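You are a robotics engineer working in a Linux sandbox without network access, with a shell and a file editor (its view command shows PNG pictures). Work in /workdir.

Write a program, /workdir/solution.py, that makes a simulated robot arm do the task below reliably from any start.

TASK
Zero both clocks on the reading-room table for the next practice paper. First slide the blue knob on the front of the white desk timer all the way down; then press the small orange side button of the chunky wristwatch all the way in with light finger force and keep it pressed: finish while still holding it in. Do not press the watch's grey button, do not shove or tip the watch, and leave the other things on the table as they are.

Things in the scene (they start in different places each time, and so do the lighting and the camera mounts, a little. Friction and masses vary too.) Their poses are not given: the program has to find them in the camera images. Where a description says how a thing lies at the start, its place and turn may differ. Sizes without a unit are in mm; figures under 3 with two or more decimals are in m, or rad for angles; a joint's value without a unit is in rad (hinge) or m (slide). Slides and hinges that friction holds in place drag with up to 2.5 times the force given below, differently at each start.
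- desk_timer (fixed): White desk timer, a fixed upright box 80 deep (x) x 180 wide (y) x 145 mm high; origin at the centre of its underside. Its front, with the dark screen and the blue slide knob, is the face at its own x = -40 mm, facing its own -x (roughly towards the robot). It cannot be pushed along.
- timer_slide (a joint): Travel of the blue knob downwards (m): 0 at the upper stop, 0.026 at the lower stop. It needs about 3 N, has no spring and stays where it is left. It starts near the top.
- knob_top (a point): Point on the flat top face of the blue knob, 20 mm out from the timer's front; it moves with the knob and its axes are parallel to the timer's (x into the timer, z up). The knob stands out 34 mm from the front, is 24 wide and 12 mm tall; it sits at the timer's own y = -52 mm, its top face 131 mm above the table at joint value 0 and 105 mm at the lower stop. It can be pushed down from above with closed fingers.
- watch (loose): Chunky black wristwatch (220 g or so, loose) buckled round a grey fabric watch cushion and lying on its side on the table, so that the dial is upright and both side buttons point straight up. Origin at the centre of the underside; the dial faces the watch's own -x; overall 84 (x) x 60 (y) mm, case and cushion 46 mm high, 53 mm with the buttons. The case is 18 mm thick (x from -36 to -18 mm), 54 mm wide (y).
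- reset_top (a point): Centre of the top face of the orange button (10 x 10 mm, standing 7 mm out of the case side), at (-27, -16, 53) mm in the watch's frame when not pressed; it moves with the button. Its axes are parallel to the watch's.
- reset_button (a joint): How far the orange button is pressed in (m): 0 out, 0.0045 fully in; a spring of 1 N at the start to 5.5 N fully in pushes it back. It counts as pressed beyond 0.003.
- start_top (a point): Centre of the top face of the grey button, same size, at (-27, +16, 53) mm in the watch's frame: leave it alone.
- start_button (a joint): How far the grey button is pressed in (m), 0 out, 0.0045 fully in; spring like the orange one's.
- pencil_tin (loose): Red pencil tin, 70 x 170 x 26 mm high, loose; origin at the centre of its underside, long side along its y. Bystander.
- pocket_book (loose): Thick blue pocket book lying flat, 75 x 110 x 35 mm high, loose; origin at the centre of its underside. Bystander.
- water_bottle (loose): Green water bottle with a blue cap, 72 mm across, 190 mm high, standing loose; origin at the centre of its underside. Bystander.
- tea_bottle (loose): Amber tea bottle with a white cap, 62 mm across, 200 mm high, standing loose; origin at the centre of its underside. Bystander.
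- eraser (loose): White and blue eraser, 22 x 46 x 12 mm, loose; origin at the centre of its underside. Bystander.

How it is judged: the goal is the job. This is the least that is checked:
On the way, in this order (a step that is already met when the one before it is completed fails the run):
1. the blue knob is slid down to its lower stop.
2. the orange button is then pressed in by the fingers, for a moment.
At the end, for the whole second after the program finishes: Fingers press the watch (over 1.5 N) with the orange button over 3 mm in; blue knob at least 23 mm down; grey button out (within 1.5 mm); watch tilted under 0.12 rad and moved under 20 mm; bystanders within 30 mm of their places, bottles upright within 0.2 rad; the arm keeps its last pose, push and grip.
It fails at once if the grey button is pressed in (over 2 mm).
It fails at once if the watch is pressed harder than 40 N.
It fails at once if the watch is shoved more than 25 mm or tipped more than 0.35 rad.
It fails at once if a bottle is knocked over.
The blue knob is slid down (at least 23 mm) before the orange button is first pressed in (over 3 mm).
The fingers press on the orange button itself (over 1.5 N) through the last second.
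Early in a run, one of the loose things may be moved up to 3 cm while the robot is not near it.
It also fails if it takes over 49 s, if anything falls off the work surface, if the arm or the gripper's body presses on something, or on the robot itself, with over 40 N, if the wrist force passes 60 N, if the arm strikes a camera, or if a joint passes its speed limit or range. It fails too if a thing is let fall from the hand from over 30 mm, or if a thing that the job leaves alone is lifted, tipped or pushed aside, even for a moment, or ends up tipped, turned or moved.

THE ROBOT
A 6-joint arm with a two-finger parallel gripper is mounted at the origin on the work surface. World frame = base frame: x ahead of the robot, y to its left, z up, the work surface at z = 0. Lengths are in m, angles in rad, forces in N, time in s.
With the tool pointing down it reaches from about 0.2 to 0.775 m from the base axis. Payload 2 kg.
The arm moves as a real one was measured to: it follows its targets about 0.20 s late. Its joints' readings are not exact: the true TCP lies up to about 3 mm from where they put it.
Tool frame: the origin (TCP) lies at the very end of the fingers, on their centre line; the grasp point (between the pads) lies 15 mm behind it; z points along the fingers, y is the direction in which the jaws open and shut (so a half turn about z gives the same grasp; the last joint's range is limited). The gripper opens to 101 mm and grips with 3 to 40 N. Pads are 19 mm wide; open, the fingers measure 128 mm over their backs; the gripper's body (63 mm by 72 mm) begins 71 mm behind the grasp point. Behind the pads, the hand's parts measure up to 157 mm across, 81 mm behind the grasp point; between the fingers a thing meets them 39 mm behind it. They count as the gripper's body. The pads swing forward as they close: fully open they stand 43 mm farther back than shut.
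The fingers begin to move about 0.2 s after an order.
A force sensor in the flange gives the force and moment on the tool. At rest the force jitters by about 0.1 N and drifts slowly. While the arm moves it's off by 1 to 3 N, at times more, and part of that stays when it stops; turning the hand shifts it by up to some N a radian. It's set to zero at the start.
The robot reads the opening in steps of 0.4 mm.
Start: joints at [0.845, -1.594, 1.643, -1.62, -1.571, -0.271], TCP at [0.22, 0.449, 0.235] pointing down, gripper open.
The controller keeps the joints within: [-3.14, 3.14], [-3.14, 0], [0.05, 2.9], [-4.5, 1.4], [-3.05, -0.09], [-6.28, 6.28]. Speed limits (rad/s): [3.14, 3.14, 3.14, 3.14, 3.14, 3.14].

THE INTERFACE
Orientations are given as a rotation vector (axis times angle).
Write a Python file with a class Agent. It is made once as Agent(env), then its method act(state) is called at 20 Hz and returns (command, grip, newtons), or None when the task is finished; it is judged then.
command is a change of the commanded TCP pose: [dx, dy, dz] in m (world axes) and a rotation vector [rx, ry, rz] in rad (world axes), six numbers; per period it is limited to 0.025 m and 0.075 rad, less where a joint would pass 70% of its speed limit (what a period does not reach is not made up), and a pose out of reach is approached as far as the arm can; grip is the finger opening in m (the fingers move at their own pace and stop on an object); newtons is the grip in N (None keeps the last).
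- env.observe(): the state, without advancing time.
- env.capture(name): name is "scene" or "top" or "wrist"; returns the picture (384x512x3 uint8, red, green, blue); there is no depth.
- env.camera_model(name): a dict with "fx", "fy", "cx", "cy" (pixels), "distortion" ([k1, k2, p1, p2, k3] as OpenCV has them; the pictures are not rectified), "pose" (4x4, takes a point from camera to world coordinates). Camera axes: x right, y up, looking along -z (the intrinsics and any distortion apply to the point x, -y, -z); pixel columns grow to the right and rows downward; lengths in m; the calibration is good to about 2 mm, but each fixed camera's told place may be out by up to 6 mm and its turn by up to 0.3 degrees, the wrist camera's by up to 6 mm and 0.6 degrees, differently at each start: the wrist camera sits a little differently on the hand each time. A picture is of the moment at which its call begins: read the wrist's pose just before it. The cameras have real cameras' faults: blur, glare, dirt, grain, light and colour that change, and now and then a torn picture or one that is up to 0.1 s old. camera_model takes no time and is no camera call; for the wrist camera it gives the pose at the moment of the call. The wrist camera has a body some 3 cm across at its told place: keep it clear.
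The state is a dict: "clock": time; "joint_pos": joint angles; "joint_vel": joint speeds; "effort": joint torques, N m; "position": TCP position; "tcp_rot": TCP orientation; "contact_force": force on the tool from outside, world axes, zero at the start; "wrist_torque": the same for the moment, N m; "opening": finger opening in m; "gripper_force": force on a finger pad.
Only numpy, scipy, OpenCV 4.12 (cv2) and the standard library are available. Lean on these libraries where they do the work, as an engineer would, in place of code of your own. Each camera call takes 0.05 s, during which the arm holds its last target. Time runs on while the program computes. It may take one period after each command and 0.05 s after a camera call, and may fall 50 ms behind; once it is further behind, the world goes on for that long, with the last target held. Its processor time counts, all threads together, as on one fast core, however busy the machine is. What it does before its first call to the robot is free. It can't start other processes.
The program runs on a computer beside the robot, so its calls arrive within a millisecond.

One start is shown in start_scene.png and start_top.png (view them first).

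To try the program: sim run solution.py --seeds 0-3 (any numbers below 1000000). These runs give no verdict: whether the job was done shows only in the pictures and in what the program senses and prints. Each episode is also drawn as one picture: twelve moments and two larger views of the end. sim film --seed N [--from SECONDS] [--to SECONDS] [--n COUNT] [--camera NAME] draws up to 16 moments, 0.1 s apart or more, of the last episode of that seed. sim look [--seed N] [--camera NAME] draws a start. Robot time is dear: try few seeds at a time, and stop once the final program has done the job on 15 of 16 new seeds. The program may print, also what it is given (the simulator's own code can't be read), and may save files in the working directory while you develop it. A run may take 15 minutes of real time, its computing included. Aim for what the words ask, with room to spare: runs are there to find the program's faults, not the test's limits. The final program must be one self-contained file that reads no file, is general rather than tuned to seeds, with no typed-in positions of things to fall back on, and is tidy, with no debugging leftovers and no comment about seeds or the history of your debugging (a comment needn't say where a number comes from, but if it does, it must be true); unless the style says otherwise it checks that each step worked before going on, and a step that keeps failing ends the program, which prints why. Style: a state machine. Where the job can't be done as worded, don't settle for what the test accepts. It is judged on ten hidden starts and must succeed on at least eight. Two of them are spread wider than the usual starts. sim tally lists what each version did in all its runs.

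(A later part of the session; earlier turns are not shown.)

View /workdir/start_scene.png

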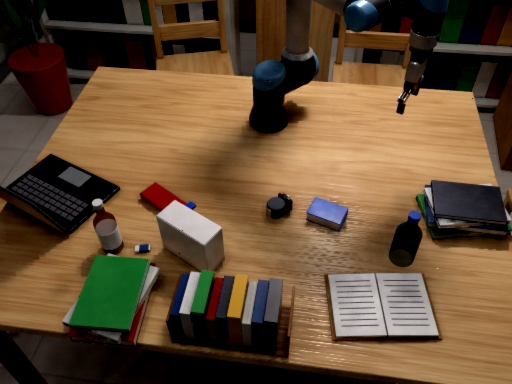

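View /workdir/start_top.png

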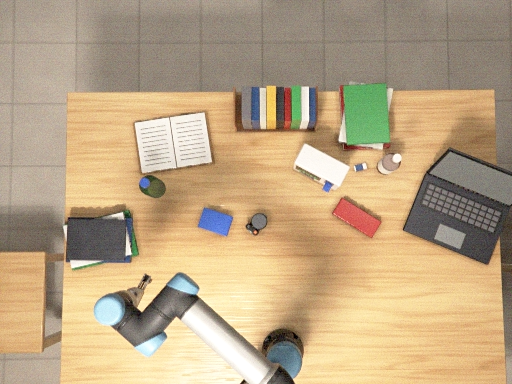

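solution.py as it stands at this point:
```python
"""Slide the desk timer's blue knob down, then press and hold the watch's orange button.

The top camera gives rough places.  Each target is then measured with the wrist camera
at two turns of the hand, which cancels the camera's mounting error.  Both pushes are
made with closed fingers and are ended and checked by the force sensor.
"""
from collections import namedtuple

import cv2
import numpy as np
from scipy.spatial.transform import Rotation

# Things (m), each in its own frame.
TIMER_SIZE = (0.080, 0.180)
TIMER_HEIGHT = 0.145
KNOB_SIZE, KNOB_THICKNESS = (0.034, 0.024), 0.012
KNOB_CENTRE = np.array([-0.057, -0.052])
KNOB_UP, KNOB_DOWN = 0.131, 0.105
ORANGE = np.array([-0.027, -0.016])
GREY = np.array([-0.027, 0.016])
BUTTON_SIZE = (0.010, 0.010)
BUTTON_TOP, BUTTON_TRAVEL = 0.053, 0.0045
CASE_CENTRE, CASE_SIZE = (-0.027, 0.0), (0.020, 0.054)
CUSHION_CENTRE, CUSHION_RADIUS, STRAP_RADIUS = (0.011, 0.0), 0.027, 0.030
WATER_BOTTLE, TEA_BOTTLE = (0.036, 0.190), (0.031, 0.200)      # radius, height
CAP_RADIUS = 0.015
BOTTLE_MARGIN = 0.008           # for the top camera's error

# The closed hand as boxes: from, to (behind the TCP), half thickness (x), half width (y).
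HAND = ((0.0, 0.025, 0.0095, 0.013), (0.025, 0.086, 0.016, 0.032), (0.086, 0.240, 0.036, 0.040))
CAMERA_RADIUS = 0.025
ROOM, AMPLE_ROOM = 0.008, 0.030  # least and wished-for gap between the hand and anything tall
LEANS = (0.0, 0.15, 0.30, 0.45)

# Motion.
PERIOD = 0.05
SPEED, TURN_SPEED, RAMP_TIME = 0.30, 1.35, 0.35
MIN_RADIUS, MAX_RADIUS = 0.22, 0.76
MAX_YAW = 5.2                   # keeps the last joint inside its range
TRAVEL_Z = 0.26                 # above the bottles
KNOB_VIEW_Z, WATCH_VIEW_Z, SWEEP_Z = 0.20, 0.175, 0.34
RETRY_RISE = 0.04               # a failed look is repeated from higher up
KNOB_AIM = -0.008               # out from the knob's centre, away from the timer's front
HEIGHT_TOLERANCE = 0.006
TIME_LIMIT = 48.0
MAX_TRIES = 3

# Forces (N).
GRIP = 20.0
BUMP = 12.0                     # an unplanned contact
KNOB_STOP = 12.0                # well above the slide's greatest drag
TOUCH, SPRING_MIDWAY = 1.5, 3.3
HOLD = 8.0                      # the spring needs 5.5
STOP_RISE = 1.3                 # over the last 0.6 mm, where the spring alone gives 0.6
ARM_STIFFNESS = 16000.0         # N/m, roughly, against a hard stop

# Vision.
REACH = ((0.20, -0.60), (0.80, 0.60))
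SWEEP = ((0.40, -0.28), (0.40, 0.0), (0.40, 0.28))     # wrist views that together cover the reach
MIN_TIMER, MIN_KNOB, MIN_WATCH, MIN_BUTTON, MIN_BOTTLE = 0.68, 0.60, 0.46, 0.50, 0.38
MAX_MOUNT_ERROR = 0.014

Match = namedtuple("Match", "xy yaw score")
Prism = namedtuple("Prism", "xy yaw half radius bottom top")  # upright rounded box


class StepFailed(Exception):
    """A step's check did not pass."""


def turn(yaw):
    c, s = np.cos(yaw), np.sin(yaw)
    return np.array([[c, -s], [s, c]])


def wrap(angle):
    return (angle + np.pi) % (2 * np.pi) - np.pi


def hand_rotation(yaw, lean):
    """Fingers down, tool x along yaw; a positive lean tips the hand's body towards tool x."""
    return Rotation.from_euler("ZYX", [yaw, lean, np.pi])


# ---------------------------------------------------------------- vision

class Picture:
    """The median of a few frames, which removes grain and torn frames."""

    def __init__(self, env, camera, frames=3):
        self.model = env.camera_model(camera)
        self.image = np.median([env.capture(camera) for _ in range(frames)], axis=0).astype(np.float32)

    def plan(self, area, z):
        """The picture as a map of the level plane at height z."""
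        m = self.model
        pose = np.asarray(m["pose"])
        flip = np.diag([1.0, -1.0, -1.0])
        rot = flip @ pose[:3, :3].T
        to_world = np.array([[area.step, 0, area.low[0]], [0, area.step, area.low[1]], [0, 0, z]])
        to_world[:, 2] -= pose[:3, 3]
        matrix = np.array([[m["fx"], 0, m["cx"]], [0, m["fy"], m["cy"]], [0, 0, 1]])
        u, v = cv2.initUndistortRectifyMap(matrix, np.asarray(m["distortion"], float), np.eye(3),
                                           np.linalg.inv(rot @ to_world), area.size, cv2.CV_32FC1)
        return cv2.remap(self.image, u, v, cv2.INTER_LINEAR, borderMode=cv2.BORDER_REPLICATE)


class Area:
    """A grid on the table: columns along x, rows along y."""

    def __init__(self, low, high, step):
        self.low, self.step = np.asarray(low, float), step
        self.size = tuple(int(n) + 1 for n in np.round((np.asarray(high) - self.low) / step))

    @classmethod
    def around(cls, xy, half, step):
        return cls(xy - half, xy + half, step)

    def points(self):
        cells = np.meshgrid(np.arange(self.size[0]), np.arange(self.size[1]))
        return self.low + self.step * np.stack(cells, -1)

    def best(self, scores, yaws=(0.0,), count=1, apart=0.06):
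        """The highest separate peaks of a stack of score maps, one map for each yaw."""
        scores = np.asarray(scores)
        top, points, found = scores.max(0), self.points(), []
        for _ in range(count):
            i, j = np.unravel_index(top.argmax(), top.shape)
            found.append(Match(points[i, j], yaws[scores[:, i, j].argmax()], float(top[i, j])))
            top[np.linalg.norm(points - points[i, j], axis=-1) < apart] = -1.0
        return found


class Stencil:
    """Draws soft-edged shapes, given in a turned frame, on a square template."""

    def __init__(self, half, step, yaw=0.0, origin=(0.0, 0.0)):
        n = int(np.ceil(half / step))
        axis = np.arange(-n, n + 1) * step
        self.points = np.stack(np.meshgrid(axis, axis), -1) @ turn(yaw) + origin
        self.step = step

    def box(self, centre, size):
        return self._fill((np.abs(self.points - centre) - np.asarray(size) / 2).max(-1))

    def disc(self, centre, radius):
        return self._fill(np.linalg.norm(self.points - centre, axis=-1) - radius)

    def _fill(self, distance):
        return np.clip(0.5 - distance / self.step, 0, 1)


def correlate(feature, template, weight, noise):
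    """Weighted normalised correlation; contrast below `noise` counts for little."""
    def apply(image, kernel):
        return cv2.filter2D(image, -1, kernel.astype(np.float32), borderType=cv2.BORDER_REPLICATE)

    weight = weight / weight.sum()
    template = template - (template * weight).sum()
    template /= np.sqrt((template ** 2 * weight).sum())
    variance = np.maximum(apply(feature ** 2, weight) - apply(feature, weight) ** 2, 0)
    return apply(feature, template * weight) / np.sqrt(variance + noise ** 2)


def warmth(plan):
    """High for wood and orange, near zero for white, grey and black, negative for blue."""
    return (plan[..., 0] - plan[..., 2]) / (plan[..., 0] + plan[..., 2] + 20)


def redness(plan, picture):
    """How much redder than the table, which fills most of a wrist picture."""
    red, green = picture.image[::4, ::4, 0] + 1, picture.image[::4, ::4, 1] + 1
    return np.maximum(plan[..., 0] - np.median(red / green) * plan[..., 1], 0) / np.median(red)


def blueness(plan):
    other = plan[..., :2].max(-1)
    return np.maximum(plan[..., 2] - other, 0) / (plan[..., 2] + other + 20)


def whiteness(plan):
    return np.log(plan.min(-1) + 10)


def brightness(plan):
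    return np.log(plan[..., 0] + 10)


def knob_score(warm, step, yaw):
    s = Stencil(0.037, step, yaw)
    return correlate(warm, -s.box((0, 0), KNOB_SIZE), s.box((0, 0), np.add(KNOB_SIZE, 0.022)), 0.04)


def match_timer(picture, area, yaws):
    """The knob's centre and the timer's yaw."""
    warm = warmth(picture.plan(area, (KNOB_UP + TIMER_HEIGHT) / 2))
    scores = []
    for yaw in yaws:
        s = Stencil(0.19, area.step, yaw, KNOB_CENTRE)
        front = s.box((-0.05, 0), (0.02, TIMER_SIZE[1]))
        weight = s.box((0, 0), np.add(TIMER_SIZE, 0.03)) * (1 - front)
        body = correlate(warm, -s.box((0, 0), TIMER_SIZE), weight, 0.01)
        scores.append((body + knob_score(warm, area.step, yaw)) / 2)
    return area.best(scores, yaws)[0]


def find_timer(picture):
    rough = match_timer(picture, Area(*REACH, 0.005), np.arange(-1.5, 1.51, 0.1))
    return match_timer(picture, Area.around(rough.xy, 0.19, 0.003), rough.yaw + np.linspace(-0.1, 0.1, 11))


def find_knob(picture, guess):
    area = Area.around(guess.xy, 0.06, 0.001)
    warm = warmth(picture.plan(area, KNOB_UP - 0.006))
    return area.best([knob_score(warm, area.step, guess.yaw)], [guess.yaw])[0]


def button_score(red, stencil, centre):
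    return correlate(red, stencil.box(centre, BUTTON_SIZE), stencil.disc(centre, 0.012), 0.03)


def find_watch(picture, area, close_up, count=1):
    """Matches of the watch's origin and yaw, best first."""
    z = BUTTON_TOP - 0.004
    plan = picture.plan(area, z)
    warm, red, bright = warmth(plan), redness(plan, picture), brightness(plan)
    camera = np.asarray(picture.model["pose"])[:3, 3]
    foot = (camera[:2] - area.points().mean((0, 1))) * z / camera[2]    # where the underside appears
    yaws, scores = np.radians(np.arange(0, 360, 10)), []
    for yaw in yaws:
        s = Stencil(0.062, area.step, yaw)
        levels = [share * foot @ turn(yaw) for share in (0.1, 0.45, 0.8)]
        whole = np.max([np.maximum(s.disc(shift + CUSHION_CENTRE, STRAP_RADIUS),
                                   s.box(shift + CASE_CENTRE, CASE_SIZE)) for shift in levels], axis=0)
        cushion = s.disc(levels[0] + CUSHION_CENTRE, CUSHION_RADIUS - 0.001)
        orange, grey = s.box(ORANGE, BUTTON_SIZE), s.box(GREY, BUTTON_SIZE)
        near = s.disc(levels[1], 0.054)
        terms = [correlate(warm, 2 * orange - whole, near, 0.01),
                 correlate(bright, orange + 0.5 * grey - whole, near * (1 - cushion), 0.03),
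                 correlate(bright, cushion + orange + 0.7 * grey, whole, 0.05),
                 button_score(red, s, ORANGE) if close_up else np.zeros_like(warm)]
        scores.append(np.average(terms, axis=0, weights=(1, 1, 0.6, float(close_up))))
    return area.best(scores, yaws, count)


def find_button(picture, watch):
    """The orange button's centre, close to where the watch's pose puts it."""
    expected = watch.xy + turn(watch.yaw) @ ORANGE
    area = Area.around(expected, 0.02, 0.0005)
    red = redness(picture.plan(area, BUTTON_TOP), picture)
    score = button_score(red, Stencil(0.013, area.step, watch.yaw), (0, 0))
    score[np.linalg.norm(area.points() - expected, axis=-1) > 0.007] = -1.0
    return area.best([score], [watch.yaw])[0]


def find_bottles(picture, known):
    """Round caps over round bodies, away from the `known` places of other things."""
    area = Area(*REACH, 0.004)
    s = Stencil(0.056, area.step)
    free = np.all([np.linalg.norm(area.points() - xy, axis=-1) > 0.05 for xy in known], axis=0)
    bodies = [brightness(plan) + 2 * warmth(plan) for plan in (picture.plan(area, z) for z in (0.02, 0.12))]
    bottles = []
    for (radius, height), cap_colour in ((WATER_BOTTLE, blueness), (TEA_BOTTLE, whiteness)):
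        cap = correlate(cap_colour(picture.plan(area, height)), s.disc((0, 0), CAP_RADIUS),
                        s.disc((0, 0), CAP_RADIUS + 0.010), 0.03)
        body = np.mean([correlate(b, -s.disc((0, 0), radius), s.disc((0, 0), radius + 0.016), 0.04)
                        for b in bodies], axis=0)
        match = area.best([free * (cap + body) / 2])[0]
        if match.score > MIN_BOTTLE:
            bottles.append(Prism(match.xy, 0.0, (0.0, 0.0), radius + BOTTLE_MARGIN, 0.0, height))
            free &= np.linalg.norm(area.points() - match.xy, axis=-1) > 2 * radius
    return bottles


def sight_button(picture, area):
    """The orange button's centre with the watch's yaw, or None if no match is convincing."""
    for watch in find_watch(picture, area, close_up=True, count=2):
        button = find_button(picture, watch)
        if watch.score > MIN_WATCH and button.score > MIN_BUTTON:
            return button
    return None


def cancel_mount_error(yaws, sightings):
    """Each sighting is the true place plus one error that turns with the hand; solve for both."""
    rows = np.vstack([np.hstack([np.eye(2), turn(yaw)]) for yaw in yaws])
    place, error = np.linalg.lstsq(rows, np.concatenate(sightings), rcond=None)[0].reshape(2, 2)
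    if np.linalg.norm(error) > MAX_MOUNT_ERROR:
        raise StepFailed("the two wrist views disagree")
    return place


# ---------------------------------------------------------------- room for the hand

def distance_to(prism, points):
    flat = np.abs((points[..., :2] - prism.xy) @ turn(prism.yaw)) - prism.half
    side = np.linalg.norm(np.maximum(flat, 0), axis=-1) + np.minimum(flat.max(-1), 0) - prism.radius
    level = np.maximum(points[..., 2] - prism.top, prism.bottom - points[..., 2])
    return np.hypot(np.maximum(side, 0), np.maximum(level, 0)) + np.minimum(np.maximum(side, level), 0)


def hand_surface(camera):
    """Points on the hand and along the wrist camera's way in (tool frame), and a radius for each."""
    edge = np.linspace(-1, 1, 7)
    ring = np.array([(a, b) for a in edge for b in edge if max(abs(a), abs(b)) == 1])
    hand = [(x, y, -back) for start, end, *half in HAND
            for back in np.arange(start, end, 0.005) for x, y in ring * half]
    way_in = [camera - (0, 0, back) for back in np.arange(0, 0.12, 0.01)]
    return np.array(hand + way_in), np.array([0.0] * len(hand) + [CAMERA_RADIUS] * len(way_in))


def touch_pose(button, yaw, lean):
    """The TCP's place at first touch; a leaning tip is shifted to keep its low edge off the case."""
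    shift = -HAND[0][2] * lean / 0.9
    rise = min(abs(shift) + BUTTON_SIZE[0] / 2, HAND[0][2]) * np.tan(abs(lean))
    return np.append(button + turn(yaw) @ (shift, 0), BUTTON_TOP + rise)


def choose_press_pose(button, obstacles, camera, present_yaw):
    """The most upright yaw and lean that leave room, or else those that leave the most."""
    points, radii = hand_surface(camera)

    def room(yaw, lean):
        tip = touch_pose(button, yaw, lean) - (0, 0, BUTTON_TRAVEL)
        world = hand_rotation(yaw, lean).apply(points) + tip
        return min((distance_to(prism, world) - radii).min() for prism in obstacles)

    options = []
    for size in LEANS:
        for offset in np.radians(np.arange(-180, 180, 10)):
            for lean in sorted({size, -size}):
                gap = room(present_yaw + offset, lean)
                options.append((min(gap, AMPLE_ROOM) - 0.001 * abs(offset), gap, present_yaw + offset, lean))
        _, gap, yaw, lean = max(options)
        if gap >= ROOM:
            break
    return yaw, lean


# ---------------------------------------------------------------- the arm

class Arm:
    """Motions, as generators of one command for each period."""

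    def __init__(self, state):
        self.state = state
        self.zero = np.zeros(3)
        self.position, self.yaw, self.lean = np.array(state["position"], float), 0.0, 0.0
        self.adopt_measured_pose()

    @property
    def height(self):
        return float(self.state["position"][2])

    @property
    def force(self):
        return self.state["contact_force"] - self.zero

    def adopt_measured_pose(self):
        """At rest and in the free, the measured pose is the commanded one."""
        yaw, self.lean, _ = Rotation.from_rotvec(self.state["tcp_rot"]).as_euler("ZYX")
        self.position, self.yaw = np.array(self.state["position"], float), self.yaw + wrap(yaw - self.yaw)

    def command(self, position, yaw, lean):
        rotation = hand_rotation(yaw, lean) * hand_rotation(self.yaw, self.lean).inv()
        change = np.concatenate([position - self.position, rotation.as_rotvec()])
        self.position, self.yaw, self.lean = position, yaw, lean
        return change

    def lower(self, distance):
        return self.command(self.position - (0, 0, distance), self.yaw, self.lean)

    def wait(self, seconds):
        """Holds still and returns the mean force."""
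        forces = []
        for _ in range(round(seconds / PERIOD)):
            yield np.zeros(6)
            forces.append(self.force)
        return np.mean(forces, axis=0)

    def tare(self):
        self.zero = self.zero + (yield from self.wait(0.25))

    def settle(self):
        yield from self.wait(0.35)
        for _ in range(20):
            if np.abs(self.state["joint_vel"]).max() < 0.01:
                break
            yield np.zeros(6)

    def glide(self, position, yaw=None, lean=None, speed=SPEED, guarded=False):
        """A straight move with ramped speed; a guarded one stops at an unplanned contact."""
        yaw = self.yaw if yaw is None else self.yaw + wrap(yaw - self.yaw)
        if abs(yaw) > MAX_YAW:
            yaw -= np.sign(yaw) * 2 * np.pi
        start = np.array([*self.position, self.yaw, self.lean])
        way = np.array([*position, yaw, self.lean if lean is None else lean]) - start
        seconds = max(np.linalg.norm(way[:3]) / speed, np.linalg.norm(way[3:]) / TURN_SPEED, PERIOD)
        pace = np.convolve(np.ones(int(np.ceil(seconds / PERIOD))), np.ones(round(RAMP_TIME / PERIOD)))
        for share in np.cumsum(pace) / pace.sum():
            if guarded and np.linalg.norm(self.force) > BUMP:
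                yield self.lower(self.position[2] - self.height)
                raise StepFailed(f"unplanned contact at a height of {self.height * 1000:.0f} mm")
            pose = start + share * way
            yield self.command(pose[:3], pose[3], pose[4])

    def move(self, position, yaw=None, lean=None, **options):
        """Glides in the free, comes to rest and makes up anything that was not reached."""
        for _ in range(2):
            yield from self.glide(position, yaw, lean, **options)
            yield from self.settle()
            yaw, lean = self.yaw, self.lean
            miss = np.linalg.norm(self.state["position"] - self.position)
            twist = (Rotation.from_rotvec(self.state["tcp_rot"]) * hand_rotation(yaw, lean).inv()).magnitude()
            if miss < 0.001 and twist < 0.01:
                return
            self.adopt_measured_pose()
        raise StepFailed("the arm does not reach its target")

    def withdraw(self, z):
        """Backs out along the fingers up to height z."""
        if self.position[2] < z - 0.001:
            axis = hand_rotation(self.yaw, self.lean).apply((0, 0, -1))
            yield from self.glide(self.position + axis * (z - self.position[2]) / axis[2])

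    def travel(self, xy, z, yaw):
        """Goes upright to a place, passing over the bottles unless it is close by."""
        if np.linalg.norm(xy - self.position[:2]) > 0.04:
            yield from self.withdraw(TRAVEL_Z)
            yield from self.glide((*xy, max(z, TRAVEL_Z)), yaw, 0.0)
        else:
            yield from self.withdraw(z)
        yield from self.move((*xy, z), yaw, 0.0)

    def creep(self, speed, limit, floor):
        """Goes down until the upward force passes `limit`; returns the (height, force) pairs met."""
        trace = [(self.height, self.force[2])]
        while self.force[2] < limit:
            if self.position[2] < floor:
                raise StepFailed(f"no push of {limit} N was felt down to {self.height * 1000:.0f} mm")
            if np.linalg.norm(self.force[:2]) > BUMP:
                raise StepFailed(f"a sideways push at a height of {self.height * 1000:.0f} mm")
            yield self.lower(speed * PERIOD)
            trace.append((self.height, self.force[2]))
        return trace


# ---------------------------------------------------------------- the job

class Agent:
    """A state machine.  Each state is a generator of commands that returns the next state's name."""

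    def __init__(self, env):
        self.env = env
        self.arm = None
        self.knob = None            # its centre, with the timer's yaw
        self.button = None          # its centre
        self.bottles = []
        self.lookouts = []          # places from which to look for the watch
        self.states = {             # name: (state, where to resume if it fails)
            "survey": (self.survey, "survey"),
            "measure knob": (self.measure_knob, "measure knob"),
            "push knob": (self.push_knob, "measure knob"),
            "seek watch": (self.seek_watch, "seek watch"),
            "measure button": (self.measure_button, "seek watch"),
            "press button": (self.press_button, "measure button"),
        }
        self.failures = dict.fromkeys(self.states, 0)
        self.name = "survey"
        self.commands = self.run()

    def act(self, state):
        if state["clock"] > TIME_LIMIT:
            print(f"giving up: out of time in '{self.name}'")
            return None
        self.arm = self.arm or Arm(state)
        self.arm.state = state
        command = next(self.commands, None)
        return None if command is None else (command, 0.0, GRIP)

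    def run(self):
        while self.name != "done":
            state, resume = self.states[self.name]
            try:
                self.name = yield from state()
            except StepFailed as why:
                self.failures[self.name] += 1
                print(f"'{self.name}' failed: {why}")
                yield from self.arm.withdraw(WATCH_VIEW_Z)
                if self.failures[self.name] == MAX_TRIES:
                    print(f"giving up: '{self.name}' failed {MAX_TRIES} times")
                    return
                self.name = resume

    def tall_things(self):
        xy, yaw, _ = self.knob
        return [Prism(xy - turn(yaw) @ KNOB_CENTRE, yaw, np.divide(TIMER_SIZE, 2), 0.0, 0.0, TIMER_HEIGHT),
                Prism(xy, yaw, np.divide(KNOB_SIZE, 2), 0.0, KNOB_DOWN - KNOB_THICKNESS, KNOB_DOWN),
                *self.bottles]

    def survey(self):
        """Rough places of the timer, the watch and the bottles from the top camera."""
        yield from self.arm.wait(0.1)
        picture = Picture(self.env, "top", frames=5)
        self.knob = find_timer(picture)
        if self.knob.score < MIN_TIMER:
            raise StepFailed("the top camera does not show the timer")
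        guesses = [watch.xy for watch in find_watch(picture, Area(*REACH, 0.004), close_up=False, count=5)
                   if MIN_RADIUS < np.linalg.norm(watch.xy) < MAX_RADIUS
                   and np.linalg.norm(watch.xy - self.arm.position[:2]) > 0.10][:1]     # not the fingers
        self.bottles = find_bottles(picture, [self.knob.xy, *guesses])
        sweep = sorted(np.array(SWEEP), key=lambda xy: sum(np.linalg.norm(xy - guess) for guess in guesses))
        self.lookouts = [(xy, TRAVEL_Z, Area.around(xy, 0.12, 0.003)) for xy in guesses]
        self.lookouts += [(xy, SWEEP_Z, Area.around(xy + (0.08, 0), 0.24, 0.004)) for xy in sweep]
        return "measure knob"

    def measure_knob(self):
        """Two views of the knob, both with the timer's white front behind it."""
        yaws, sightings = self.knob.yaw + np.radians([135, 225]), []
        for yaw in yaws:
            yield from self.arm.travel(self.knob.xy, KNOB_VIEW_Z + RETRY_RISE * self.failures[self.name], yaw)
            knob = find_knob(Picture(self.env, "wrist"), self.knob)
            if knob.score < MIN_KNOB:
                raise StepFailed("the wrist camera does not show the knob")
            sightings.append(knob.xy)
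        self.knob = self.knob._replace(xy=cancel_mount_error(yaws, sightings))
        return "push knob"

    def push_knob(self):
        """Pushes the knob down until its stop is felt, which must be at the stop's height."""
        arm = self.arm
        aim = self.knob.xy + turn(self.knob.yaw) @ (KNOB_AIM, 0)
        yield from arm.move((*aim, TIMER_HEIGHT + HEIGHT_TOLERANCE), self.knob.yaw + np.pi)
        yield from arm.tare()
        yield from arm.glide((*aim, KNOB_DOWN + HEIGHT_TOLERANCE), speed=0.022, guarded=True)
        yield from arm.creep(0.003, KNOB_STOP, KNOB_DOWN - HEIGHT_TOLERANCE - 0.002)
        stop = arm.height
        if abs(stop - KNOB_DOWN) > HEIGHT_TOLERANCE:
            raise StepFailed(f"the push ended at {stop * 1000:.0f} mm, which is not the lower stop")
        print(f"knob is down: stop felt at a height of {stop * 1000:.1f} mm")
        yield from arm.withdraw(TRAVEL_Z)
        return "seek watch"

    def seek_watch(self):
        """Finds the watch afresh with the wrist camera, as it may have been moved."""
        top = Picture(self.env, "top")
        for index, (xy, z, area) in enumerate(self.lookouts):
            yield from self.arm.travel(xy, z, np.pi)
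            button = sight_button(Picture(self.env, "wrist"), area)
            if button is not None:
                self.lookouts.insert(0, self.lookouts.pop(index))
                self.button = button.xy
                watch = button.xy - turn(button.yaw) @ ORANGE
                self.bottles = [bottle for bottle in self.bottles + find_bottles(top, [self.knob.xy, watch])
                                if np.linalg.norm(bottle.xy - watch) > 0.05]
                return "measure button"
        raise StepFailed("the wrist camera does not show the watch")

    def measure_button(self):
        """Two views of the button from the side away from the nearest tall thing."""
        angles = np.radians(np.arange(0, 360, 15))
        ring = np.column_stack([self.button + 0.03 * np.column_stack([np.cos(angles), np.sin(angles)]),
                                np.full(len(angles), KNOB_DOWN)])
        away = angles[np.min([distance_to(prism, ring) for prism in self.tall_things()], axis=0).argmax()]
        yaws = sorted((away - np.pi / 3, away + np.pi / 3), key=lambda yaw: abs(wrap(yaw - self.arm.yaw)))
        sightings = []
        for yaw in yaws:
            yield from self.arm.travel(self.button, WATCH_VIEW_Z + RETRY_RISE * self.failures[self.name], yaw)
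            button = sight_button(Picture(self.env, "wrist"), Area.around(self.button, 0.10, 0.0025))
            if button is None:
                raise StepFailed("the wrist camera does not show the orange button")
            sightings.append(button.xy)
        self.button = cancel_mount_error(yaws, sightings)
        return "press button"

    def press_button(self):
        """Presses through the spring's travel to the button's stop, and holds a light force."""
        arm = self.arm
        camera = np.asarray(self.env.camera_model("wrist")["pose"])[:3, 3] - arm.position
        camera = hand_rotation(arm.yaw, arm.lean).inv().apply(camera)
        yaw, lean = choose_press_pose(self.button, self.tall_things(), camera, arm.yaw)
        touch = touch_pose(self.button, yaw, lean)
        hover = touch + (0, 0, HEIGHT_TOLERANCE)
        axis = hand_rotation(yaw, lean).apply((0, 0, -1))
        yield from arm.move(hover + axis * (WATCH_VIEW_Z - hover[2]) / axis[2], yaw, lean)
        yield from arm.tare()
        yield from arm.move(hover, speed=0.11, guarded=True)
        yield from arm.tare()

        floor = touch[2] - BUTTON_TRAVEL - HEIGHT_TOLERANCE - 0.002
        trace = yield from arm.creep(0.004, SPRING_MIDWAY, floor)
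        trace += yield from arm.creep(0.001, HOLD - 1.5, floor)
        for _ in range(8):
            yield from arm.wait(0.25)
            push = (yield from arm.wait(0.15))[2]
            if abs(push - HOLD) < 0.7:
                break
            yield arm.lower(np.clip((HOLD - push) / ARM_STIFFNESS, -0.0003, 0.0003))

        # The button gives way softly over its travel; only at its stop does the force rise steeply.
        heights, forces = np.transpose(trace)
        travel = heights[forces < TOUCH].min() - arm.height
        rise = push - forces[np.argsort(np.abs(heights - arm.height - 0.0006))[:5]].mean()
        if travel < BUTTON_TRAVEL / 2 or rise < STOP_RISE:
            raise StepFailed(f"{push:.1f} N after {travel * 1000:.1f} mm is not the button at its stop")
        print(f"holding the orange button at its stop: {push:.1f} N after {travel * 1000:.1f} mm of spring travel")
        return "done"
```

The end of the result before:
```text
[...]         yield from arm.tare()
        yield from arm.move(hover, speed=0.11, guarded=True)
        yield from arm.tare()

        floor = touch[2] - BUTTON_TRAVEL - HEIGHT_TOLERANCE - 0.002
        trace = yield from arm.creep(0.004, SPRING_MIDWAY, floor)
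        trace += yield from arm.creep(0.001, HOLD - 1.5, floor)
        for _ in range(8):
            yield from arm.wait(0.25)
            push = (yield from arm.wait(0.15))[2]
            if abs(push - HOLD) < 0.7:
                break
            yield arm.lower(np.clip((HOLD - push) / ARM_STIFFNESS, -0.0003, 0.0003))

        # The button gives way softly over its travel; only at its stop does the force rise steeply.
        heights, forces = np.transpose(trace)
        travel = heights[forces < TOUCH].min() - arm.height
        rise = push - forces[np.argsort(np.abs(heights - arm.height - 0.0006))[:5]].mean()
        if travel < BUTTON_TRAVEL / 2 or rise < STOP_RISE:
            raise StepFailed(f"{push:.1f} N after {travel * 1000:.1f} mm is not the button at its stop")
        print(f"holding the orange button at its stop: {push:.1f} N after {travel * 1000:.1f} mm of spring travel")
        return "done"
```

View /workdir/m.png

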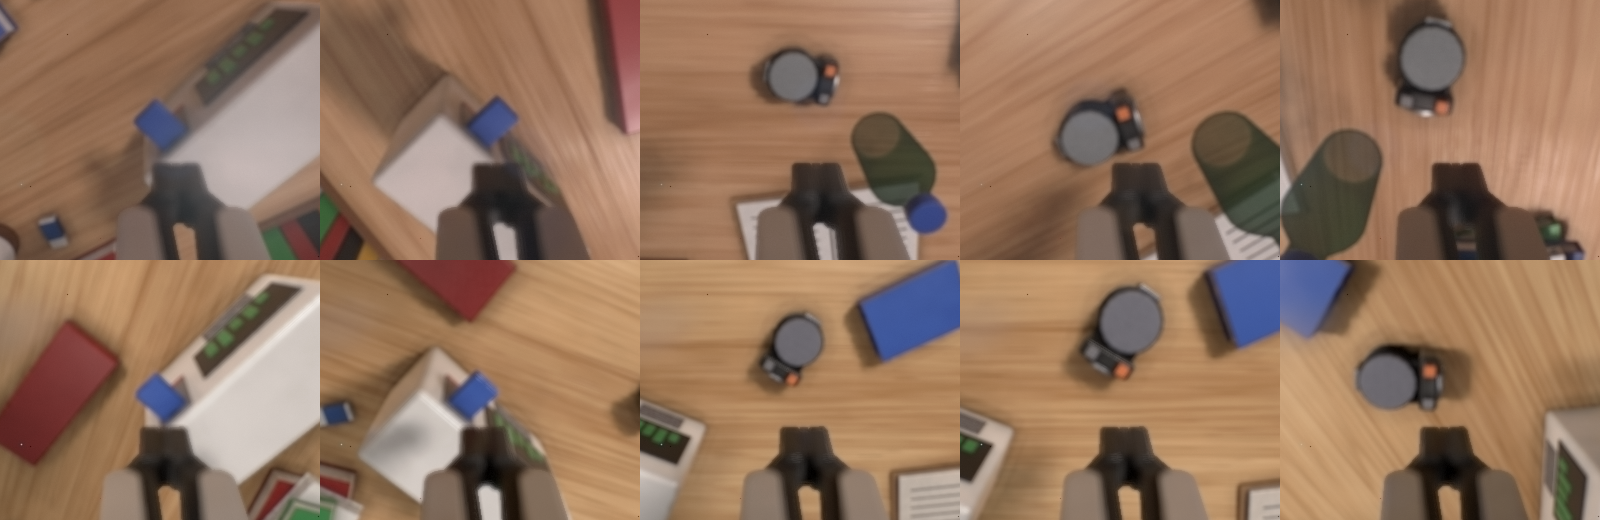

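```bash
cd /workdir; python3 - <<'E'
s=open('solution.py').read()
def rep(a,b):
    global s
    assert s.count(a)==1,a
    s=s.replace(a,b)
rep("MAX_YAW = 5.2 ","MAX_YAW = 4.9 ")
rep("BUMP = 12.0 ","BUMP = 15.0 ")
rep("KNOB_STOP = 12.0                # well above the slide's greatest drag","KNOB_STOP = 12.0                # well above the slide's greatest drag of 7.5")
rep('''def hand_rotation(''','''def turn_needed(present, wanted):
    """The shorter turn of the hand to the wanted yaw, unless that would wind it too far."""
    yaw = present + wrap(wanted - present)
    return (yaw if abs(yaw) <= MAX_YAW else wrap(yaw)) - present


def hand_rotation(''')
rep('''        yaw = self.yaw if yaw is None else self.yaw + wrap(yaw - self.yaw)
        if abs(yaw) > MAX_YAW:
            yaw -= np.sign(yaw) * 2 * np.pi
''','''        yaw = self.yaw if yaw is None else self.yaw + turn_needed(self.yaw, yaw)
''')
rep('''        for offset in np.radians(np.arange(-180, 180, 10)):
            for lean in sorted({size, -size}):
                gap = room(present_yaw + offset, lean)
                options.append((min(gap, AMPLE_ROOM) - 0.001 * abs(offset), gap, present_yaw + offset, lean))
''','''        for yaw in present_yaw + np.radians(np.arange(0, 360, 10)):
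            for lean in sorted({size, -size}):
                gap = room(yaw, lean)
                merit = min(gap, AMPLE_ROOM) - 0.001 * abs(turn_needed(present_yaw, yaw))
                options.append((merit, gap, yaw, lean))
''')
rep('''        yaws = sorted((away - np.pi / 3, away + np.pi / 3), key=lambda yaw: abs(wrap(yaw - self.arm.yaw)))
''','''        yaws = sorted((away - np.pi / 3, away + np.pi / 3), key=lambda yaw: abs(turn_needed(self.arm.yaw, yaw)))
''')
rep("both with the timer's white front behind it","both with mostly the timer's white front behind it")
rep('''        stop = arm.height
        if abs(stop - KNOB_DOWN) > HEIGHT_TOLERANCE:
            raise StepFailed(f"the push ended at {stop * 1000:.0f} mm, which is not the lower stop")
        print(f"knob is down: stop felt at a height of {stop * 1000:.1f} mm")
''','''        yield arm.lower(-0.0004)        # takes back most of the target's lead over the arm
        push, stop = (yield from arm.wait(0.3))[2], arm.height
        if abs(stop - KNOB_DOWN) > HEIGHT_TOLERANCE or push < KNOB_STOP - 2.0:
            raise StepFailed(f"{push:.1f} N at a height of {stop * 1000:.0f} mm is not the lower stop")
        print(f"knob is at its lower stop: {push:.1f} N at a height of {stop * 1000:.1f} mm")
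''')
rep("heights[forces < TOUCH].min()","heights[forces < TOUCH].min(initial=heights[0])")
open('solution.py','w').write(s)
E
sim run solution.py --seeds 1000-1003
```

```text
seed 1000: ran (31.87 s, 2.12 s of it while the program computed)
  peaks (forces smoothed over 0.04 s; joint_speed as a share of its limit): {'wrist_N': 17.5, 'joint_speed': 0.41}
  printed:
    knob is at its lower stop: 15.0 N at a height of 103.0 mm
    holding the orange button at its stop: 8.2 N after 3.8 mm of spring travel
seed 1001: ran (41.39 s, 3.39 s of it while the program computed)
  peaks (forces smoothed over 0.04 s; joint_speed as a share of its limit): {'wrist_N': 17.27, 'joint_speed': 0.42}
  printed:
    knob is at its lower stop: 14.4 N at a height of 103.0 mm
    holding the orange button at its stop: 8.3 N after 4.0 mm of spring travel
seed 1002: ran (32.12 s, 2.23 s of it while the program computed)
  peaks (forces smoothed over 0.04 s; joint_speed as a share of its limit): {'wrist_N': 17.68, 'joint_speed': 0.41}
  printed:
    knob is at its lower stop: 14.8 N at a height of 103.0 mm
    holding the orange button at its stop: 8.2 N after 3.9 mm of spring travel
seed 1003: ran (32.58 s, 2.28 s of it while the program computed)
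  peaks (forces smoothed over 0.04 s; joint_speed as a share of its limit): {'wrist_N': 16.59, 'joint_speed': 0.42}
  printed:
    knob is at its lower stop: 13.8 N at a height of 103.2 mm
    holding the orange button at its stop: 8.1 N after 4.4 mm of spring travel
seed 1000 drawn, picture: /workdir/pics/film_13_1000.png
seed 1001 drawn, picture: /workdir/pics/film_13_1001.png
seed 1002 drawn, picture: /workdir/pics/film_13_1002.png
seed 1003 drawn, picture: /workdir/pics/film_13_1003.png
4 run
```

View /workdir/pics/film_13_1001.png

```bash
cd /workdir; python3 -c "
import cv2,numpy as np
cv2.imwrite('m1.png',np.vstack([cv2.imread(f'pics/film_13_{n}.png')[675:] for n in (1000,1002,1003)]))"; sim look --seed 1001 --camera top
```

View /workdir/m1.png

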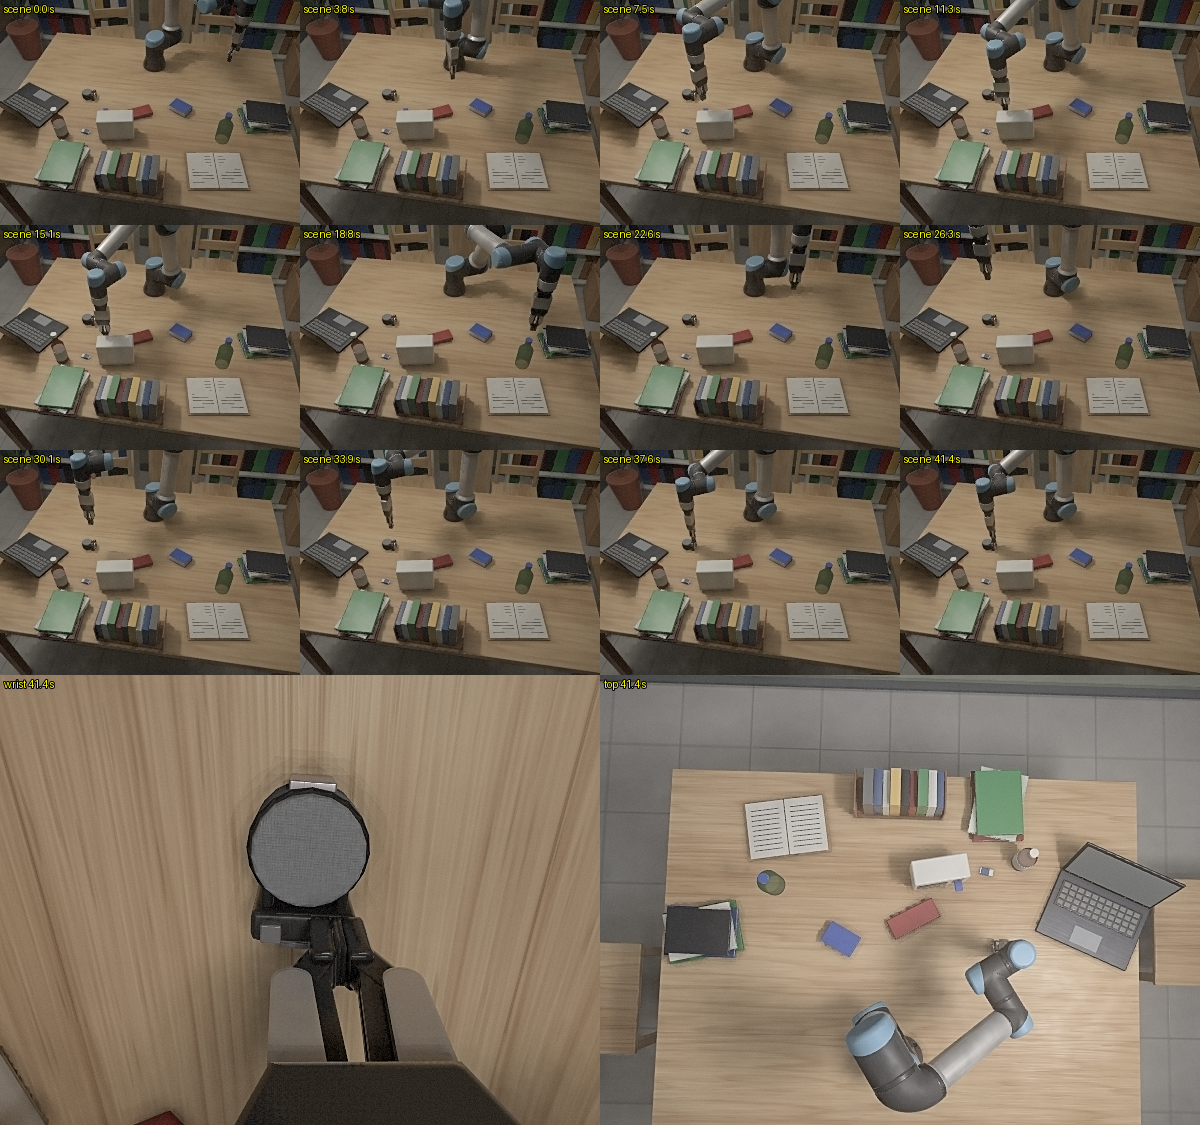

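```text
picture: /workdir/pics/look_62.png
```

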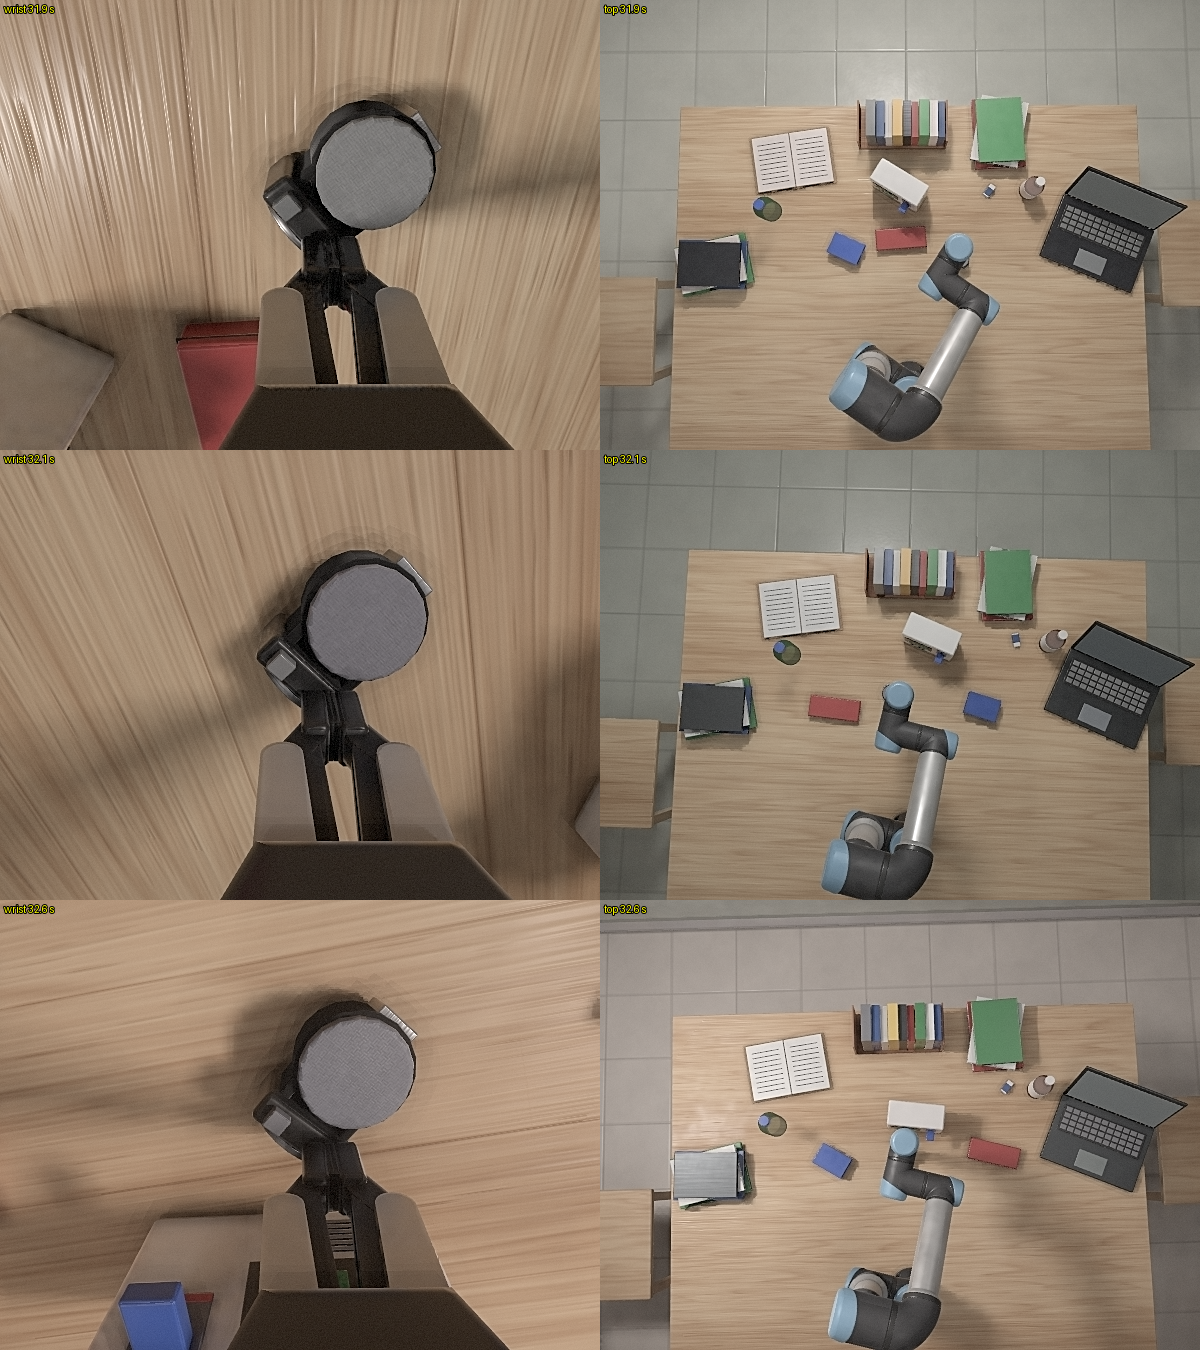

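View /workdir/pics/look_62.png

```bash
cd /workdir; sim run solution.py --seeds 1004-1009
```

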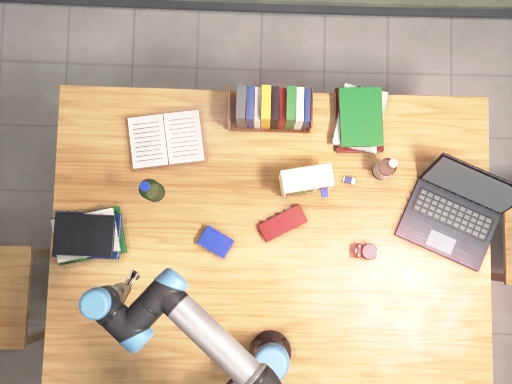

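```text
seed 1004: ran (33.45 s, 2.15 s of it while the program computed)
  peaks (forces smoothed over 0.04 s; joint_speed as a share of its limit): {'wrist_N': 15.92, 'joint_speed': 0.41}
  printed:
    knob is at its lower stop: 13.3 N at a height of 103.0 mm
    holding the orange button at its stop: 8.2 N after 4.5 mm of spring travel
seed 1005: ran (32.08 s, 2.18 s of it while the program computed)
  peaks (forces smoothed over 0.04 s; joint_speed as a share of its limit): {'wrist_N': 16.59, 'joint_speed': 0.48}
  printed:
    knob is at its lower stop: 14.5 N at a height of 103.1 mm
    holding the orange button at its stop: 7.9 N after 3.9 mm of spring travel
seed 1006: ran (32.56 s, 2.31 s of it while the program computed)
  peaks (forces smoothed over 0.04 s; joint_speed as a share of its limit): {'wrist_N': 16.4, 'joint_speed': 0.42}
  printed:
    knob is at its lower stop: 13.5 N at a height of 103.1 mm
    holding the orange button at its stop: 8.5 N after 4.6 mm of spring travel
seed 1007: ran (33.24 s, 2.14 s of it while the program computed)
  peaks (forces smoothed over 0.04 s; joint_speed as a share of its limit): {'wrist_N': 16.76, 'joint_speed': 0.42}
  printed:
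    knob is at its lower stop: 14.8 N at a height of 103.0 mm
    holding the orange button at its stop: 7.6 N after 4.5 mm of spring travel
seed 1008: ran (31.86 s, 2.21 s of it while the program computed)
  peaks (forces smoothed over 0.04 s; joint_speed as a share of its limit): {'wrist_N': 17.65, 'joint_speed': 0.43}
  printed:
    knob is at its lower stop: 15.3 N at a height of 103.2 mm
    holding the orange button at its stop: 8.4 N after 4.1 mm of spring travel
seed 1009: ran (32.47 s, 2.23 s of it while the program computed)
  peaks (forces smoothed over 0.04 s; joint_speed as a share of its limit): {'wrist_N': 15.71, 'joint_speed': 0.41}
  printed:
    knob is at its lower stop: 13.8 N at a height of 102.9 mm
    holding the orange button at its stop: 8.2 N after 4.0 mm of spring travel
seed 1004 drawn, picture: /workdir/pics/film_19_1004.png
seed 1005 drawn, picture: /workdir/pics/film_19_1005.png
seed 1006 drawn, picture: /workdir/pics/film_19_1006.png
seed 1007 drawn, picture: /workdir/pics/film_19_1007.png
seed 1008 drawn, picture: /workdir/pics/film_19_1008.png
seed 1009 drawn, picture: /workdir/pics/film_19_1009.png
6 run
```

```bash
cd /workdir; sim run solution.py --seeds 1010-1015; python3 -c "
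import cv2,numpy as np,glob
F=[cv2.imread(glob.glob(f'pics/film_*_{n}.png')[0]) for n in range(1004,1016)]
T=[np.hstack([cv2.resize(f[675+60:675+400,130:530],(300,255)),cv2.resize(f[:225,:300],(340,255)),cv2.resize(f[450:675,900:],(340,255))]) for f in F]
cv2.imwrite('m1.png',np.vstack([np.hstack(T[i:i+2]) for i in range(0,12,2)]))"; sim tally
```

View /workdir/m1.png

```text
seed 1010: ran (32.7 s, 2.3 s of it while the program computed)
  peaks (forces smoothed over 0.04 s; joint_speed as a share of its limit): {'wrist_N': 16.98, 'joint_speed': 0.45}
  printed:
    knob is at its lower stop: 14.2 N at a height of 103.1 mm
    holding the orange button at its stop: 8.4 N after 4.0 mm of spring travel
seed 1011: ran (32.94 s, 2.19 s of it while the program computed)
  peaks (forces smoothed over 0.04 s; joint_speed as a share of its limit): {'wrist_N': 15.53, 'joint_speed': 0.42}
  printed:
    knob is at its lower stop: 13.3 N at a height of 103.0 mm
    holding the orange button at its stop: 8.1 N after 3.9 mm of spring travel
seed 1012: ran (32.52 s, 2.22 s of it while the program computed)
  peaks (forces smoothed over 0.04 s; joint_speed as a share of its limit): {'wrist_N': 17.3, 'joint_speed': 0.44}
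  printed:
    knob is at its lower stop: 14.6 N at a height of 103.1 mm
    holding the orange button at its stop: 8.2 N after 3.9 mm of spring travel
seed 1013: ran (32.22 s, 2.23 s of it while the program computed)
  peaks (forces smoothed over 0.04 s; joint_speed as a share of its limit): {'wrist_N': 16.13, 'joint_speed': 0.41}
  printed:
    knob is at its lower stop: 13.9 N at a height of 103.1 mm
    holding the orange button at its stop: 8.2 N after 4.3 mm of spring travel
seed 1014: ran (32.49 s, 2.24 s of it while the program computed)
  peaks (forces smoothed over 0.04 s; joint_speed as a share of its limit): {'wrist_N': 15.41, 'joint_speed': 0.49}
  printed:
    knob is at its lower stop: 13.1 N at a height of 102.9 mm
    holding the orange button at its stop: 7.9 N after 4.3 mm of spring travel
seed 1015: ran (32.09 s, 2.29 s of it while the program computed)
  peaks (forces smoothed over 0.04 s; joint_speed as a share of its limit): {'wrist_N': 17.38, 'joint_speed': 0.47}
  printed:
    knob is at its lower stop: 14.4 N at a height of 103.1 mm
    holding the orange button at its stop: 7.9 N after 4.7 mm of spring travel
seed 1010 drawn, picture: /workdir/pics/film_25_1010.png
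seed 1011 drawn, picture: /workdir/pics/film_25_1011.png
seed 1012 drawn, picture: /workdir/pics/film_25_1012.png
seed 1013 drawn, picture: /workdir/pics/film_25_1013.png
seed 1014 drawn, picture: /workdir/pics/film_25_1014.png
seed 1015 drawn, picture: /workdir/pics/film_25_1015.png
6 run
version 1, dev/probe0.py: 1 runs, on seeds 1; peak wrist force 0 N, highest fall 0 mm, largest shift of a thing to be left alone 0 mm
version 2, dev/probe1.py: 1 runs, on seeds 8; peak wrist force 2 N, highest fall 0 mm, largest shift of a thing to be left alone 0 mm
version 3, dev/run.py: 1 runs, on seeds 8; peak wrist force 16 N, highest fall 0 mm, largest shift of a thing to be left alone 0 mm
version 4, dev/run.py: 4 runs, on seeds 5,11,36,47; peak wrist force 17 N, highest fall 0 mm, largest shift of a thing to be left alone 0 mm
version 5, dev/run.py: 2 runs, on seeds 9-10; peak wrist force 17 N, highest fall 0 mm, largest shift of a thing to be left alone 0 mm
version 6, solution.py as it stands: 16 runs, on seeds 1000-1015; peak wrist force 18 N, highest fall 0 mm, largest shift of a thing to be left alone 0 mm
```

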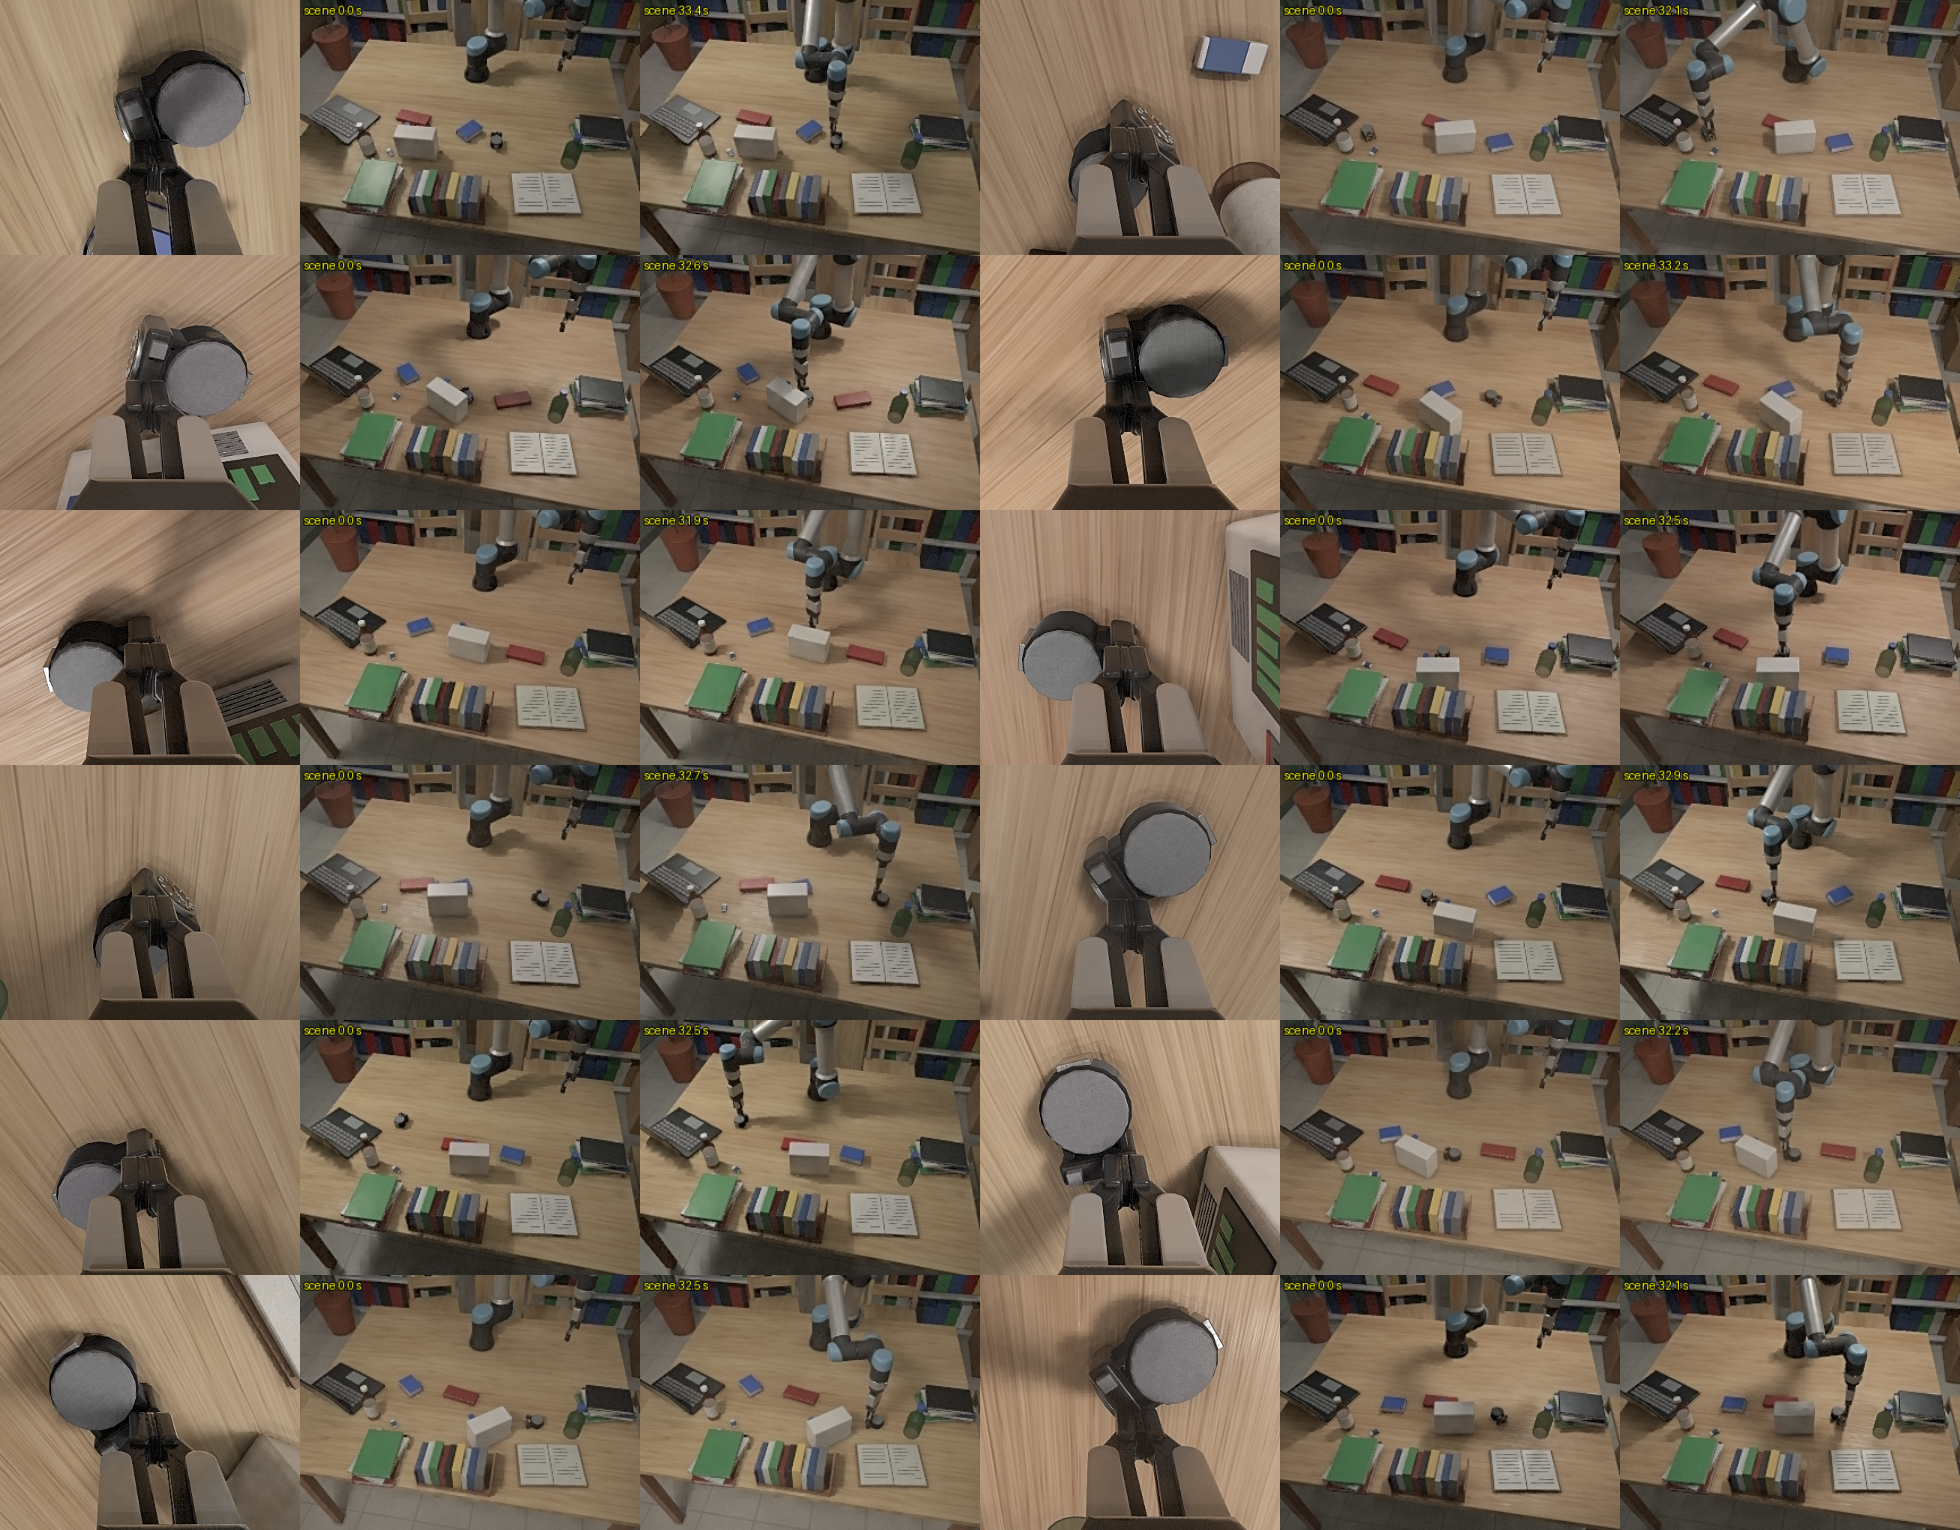

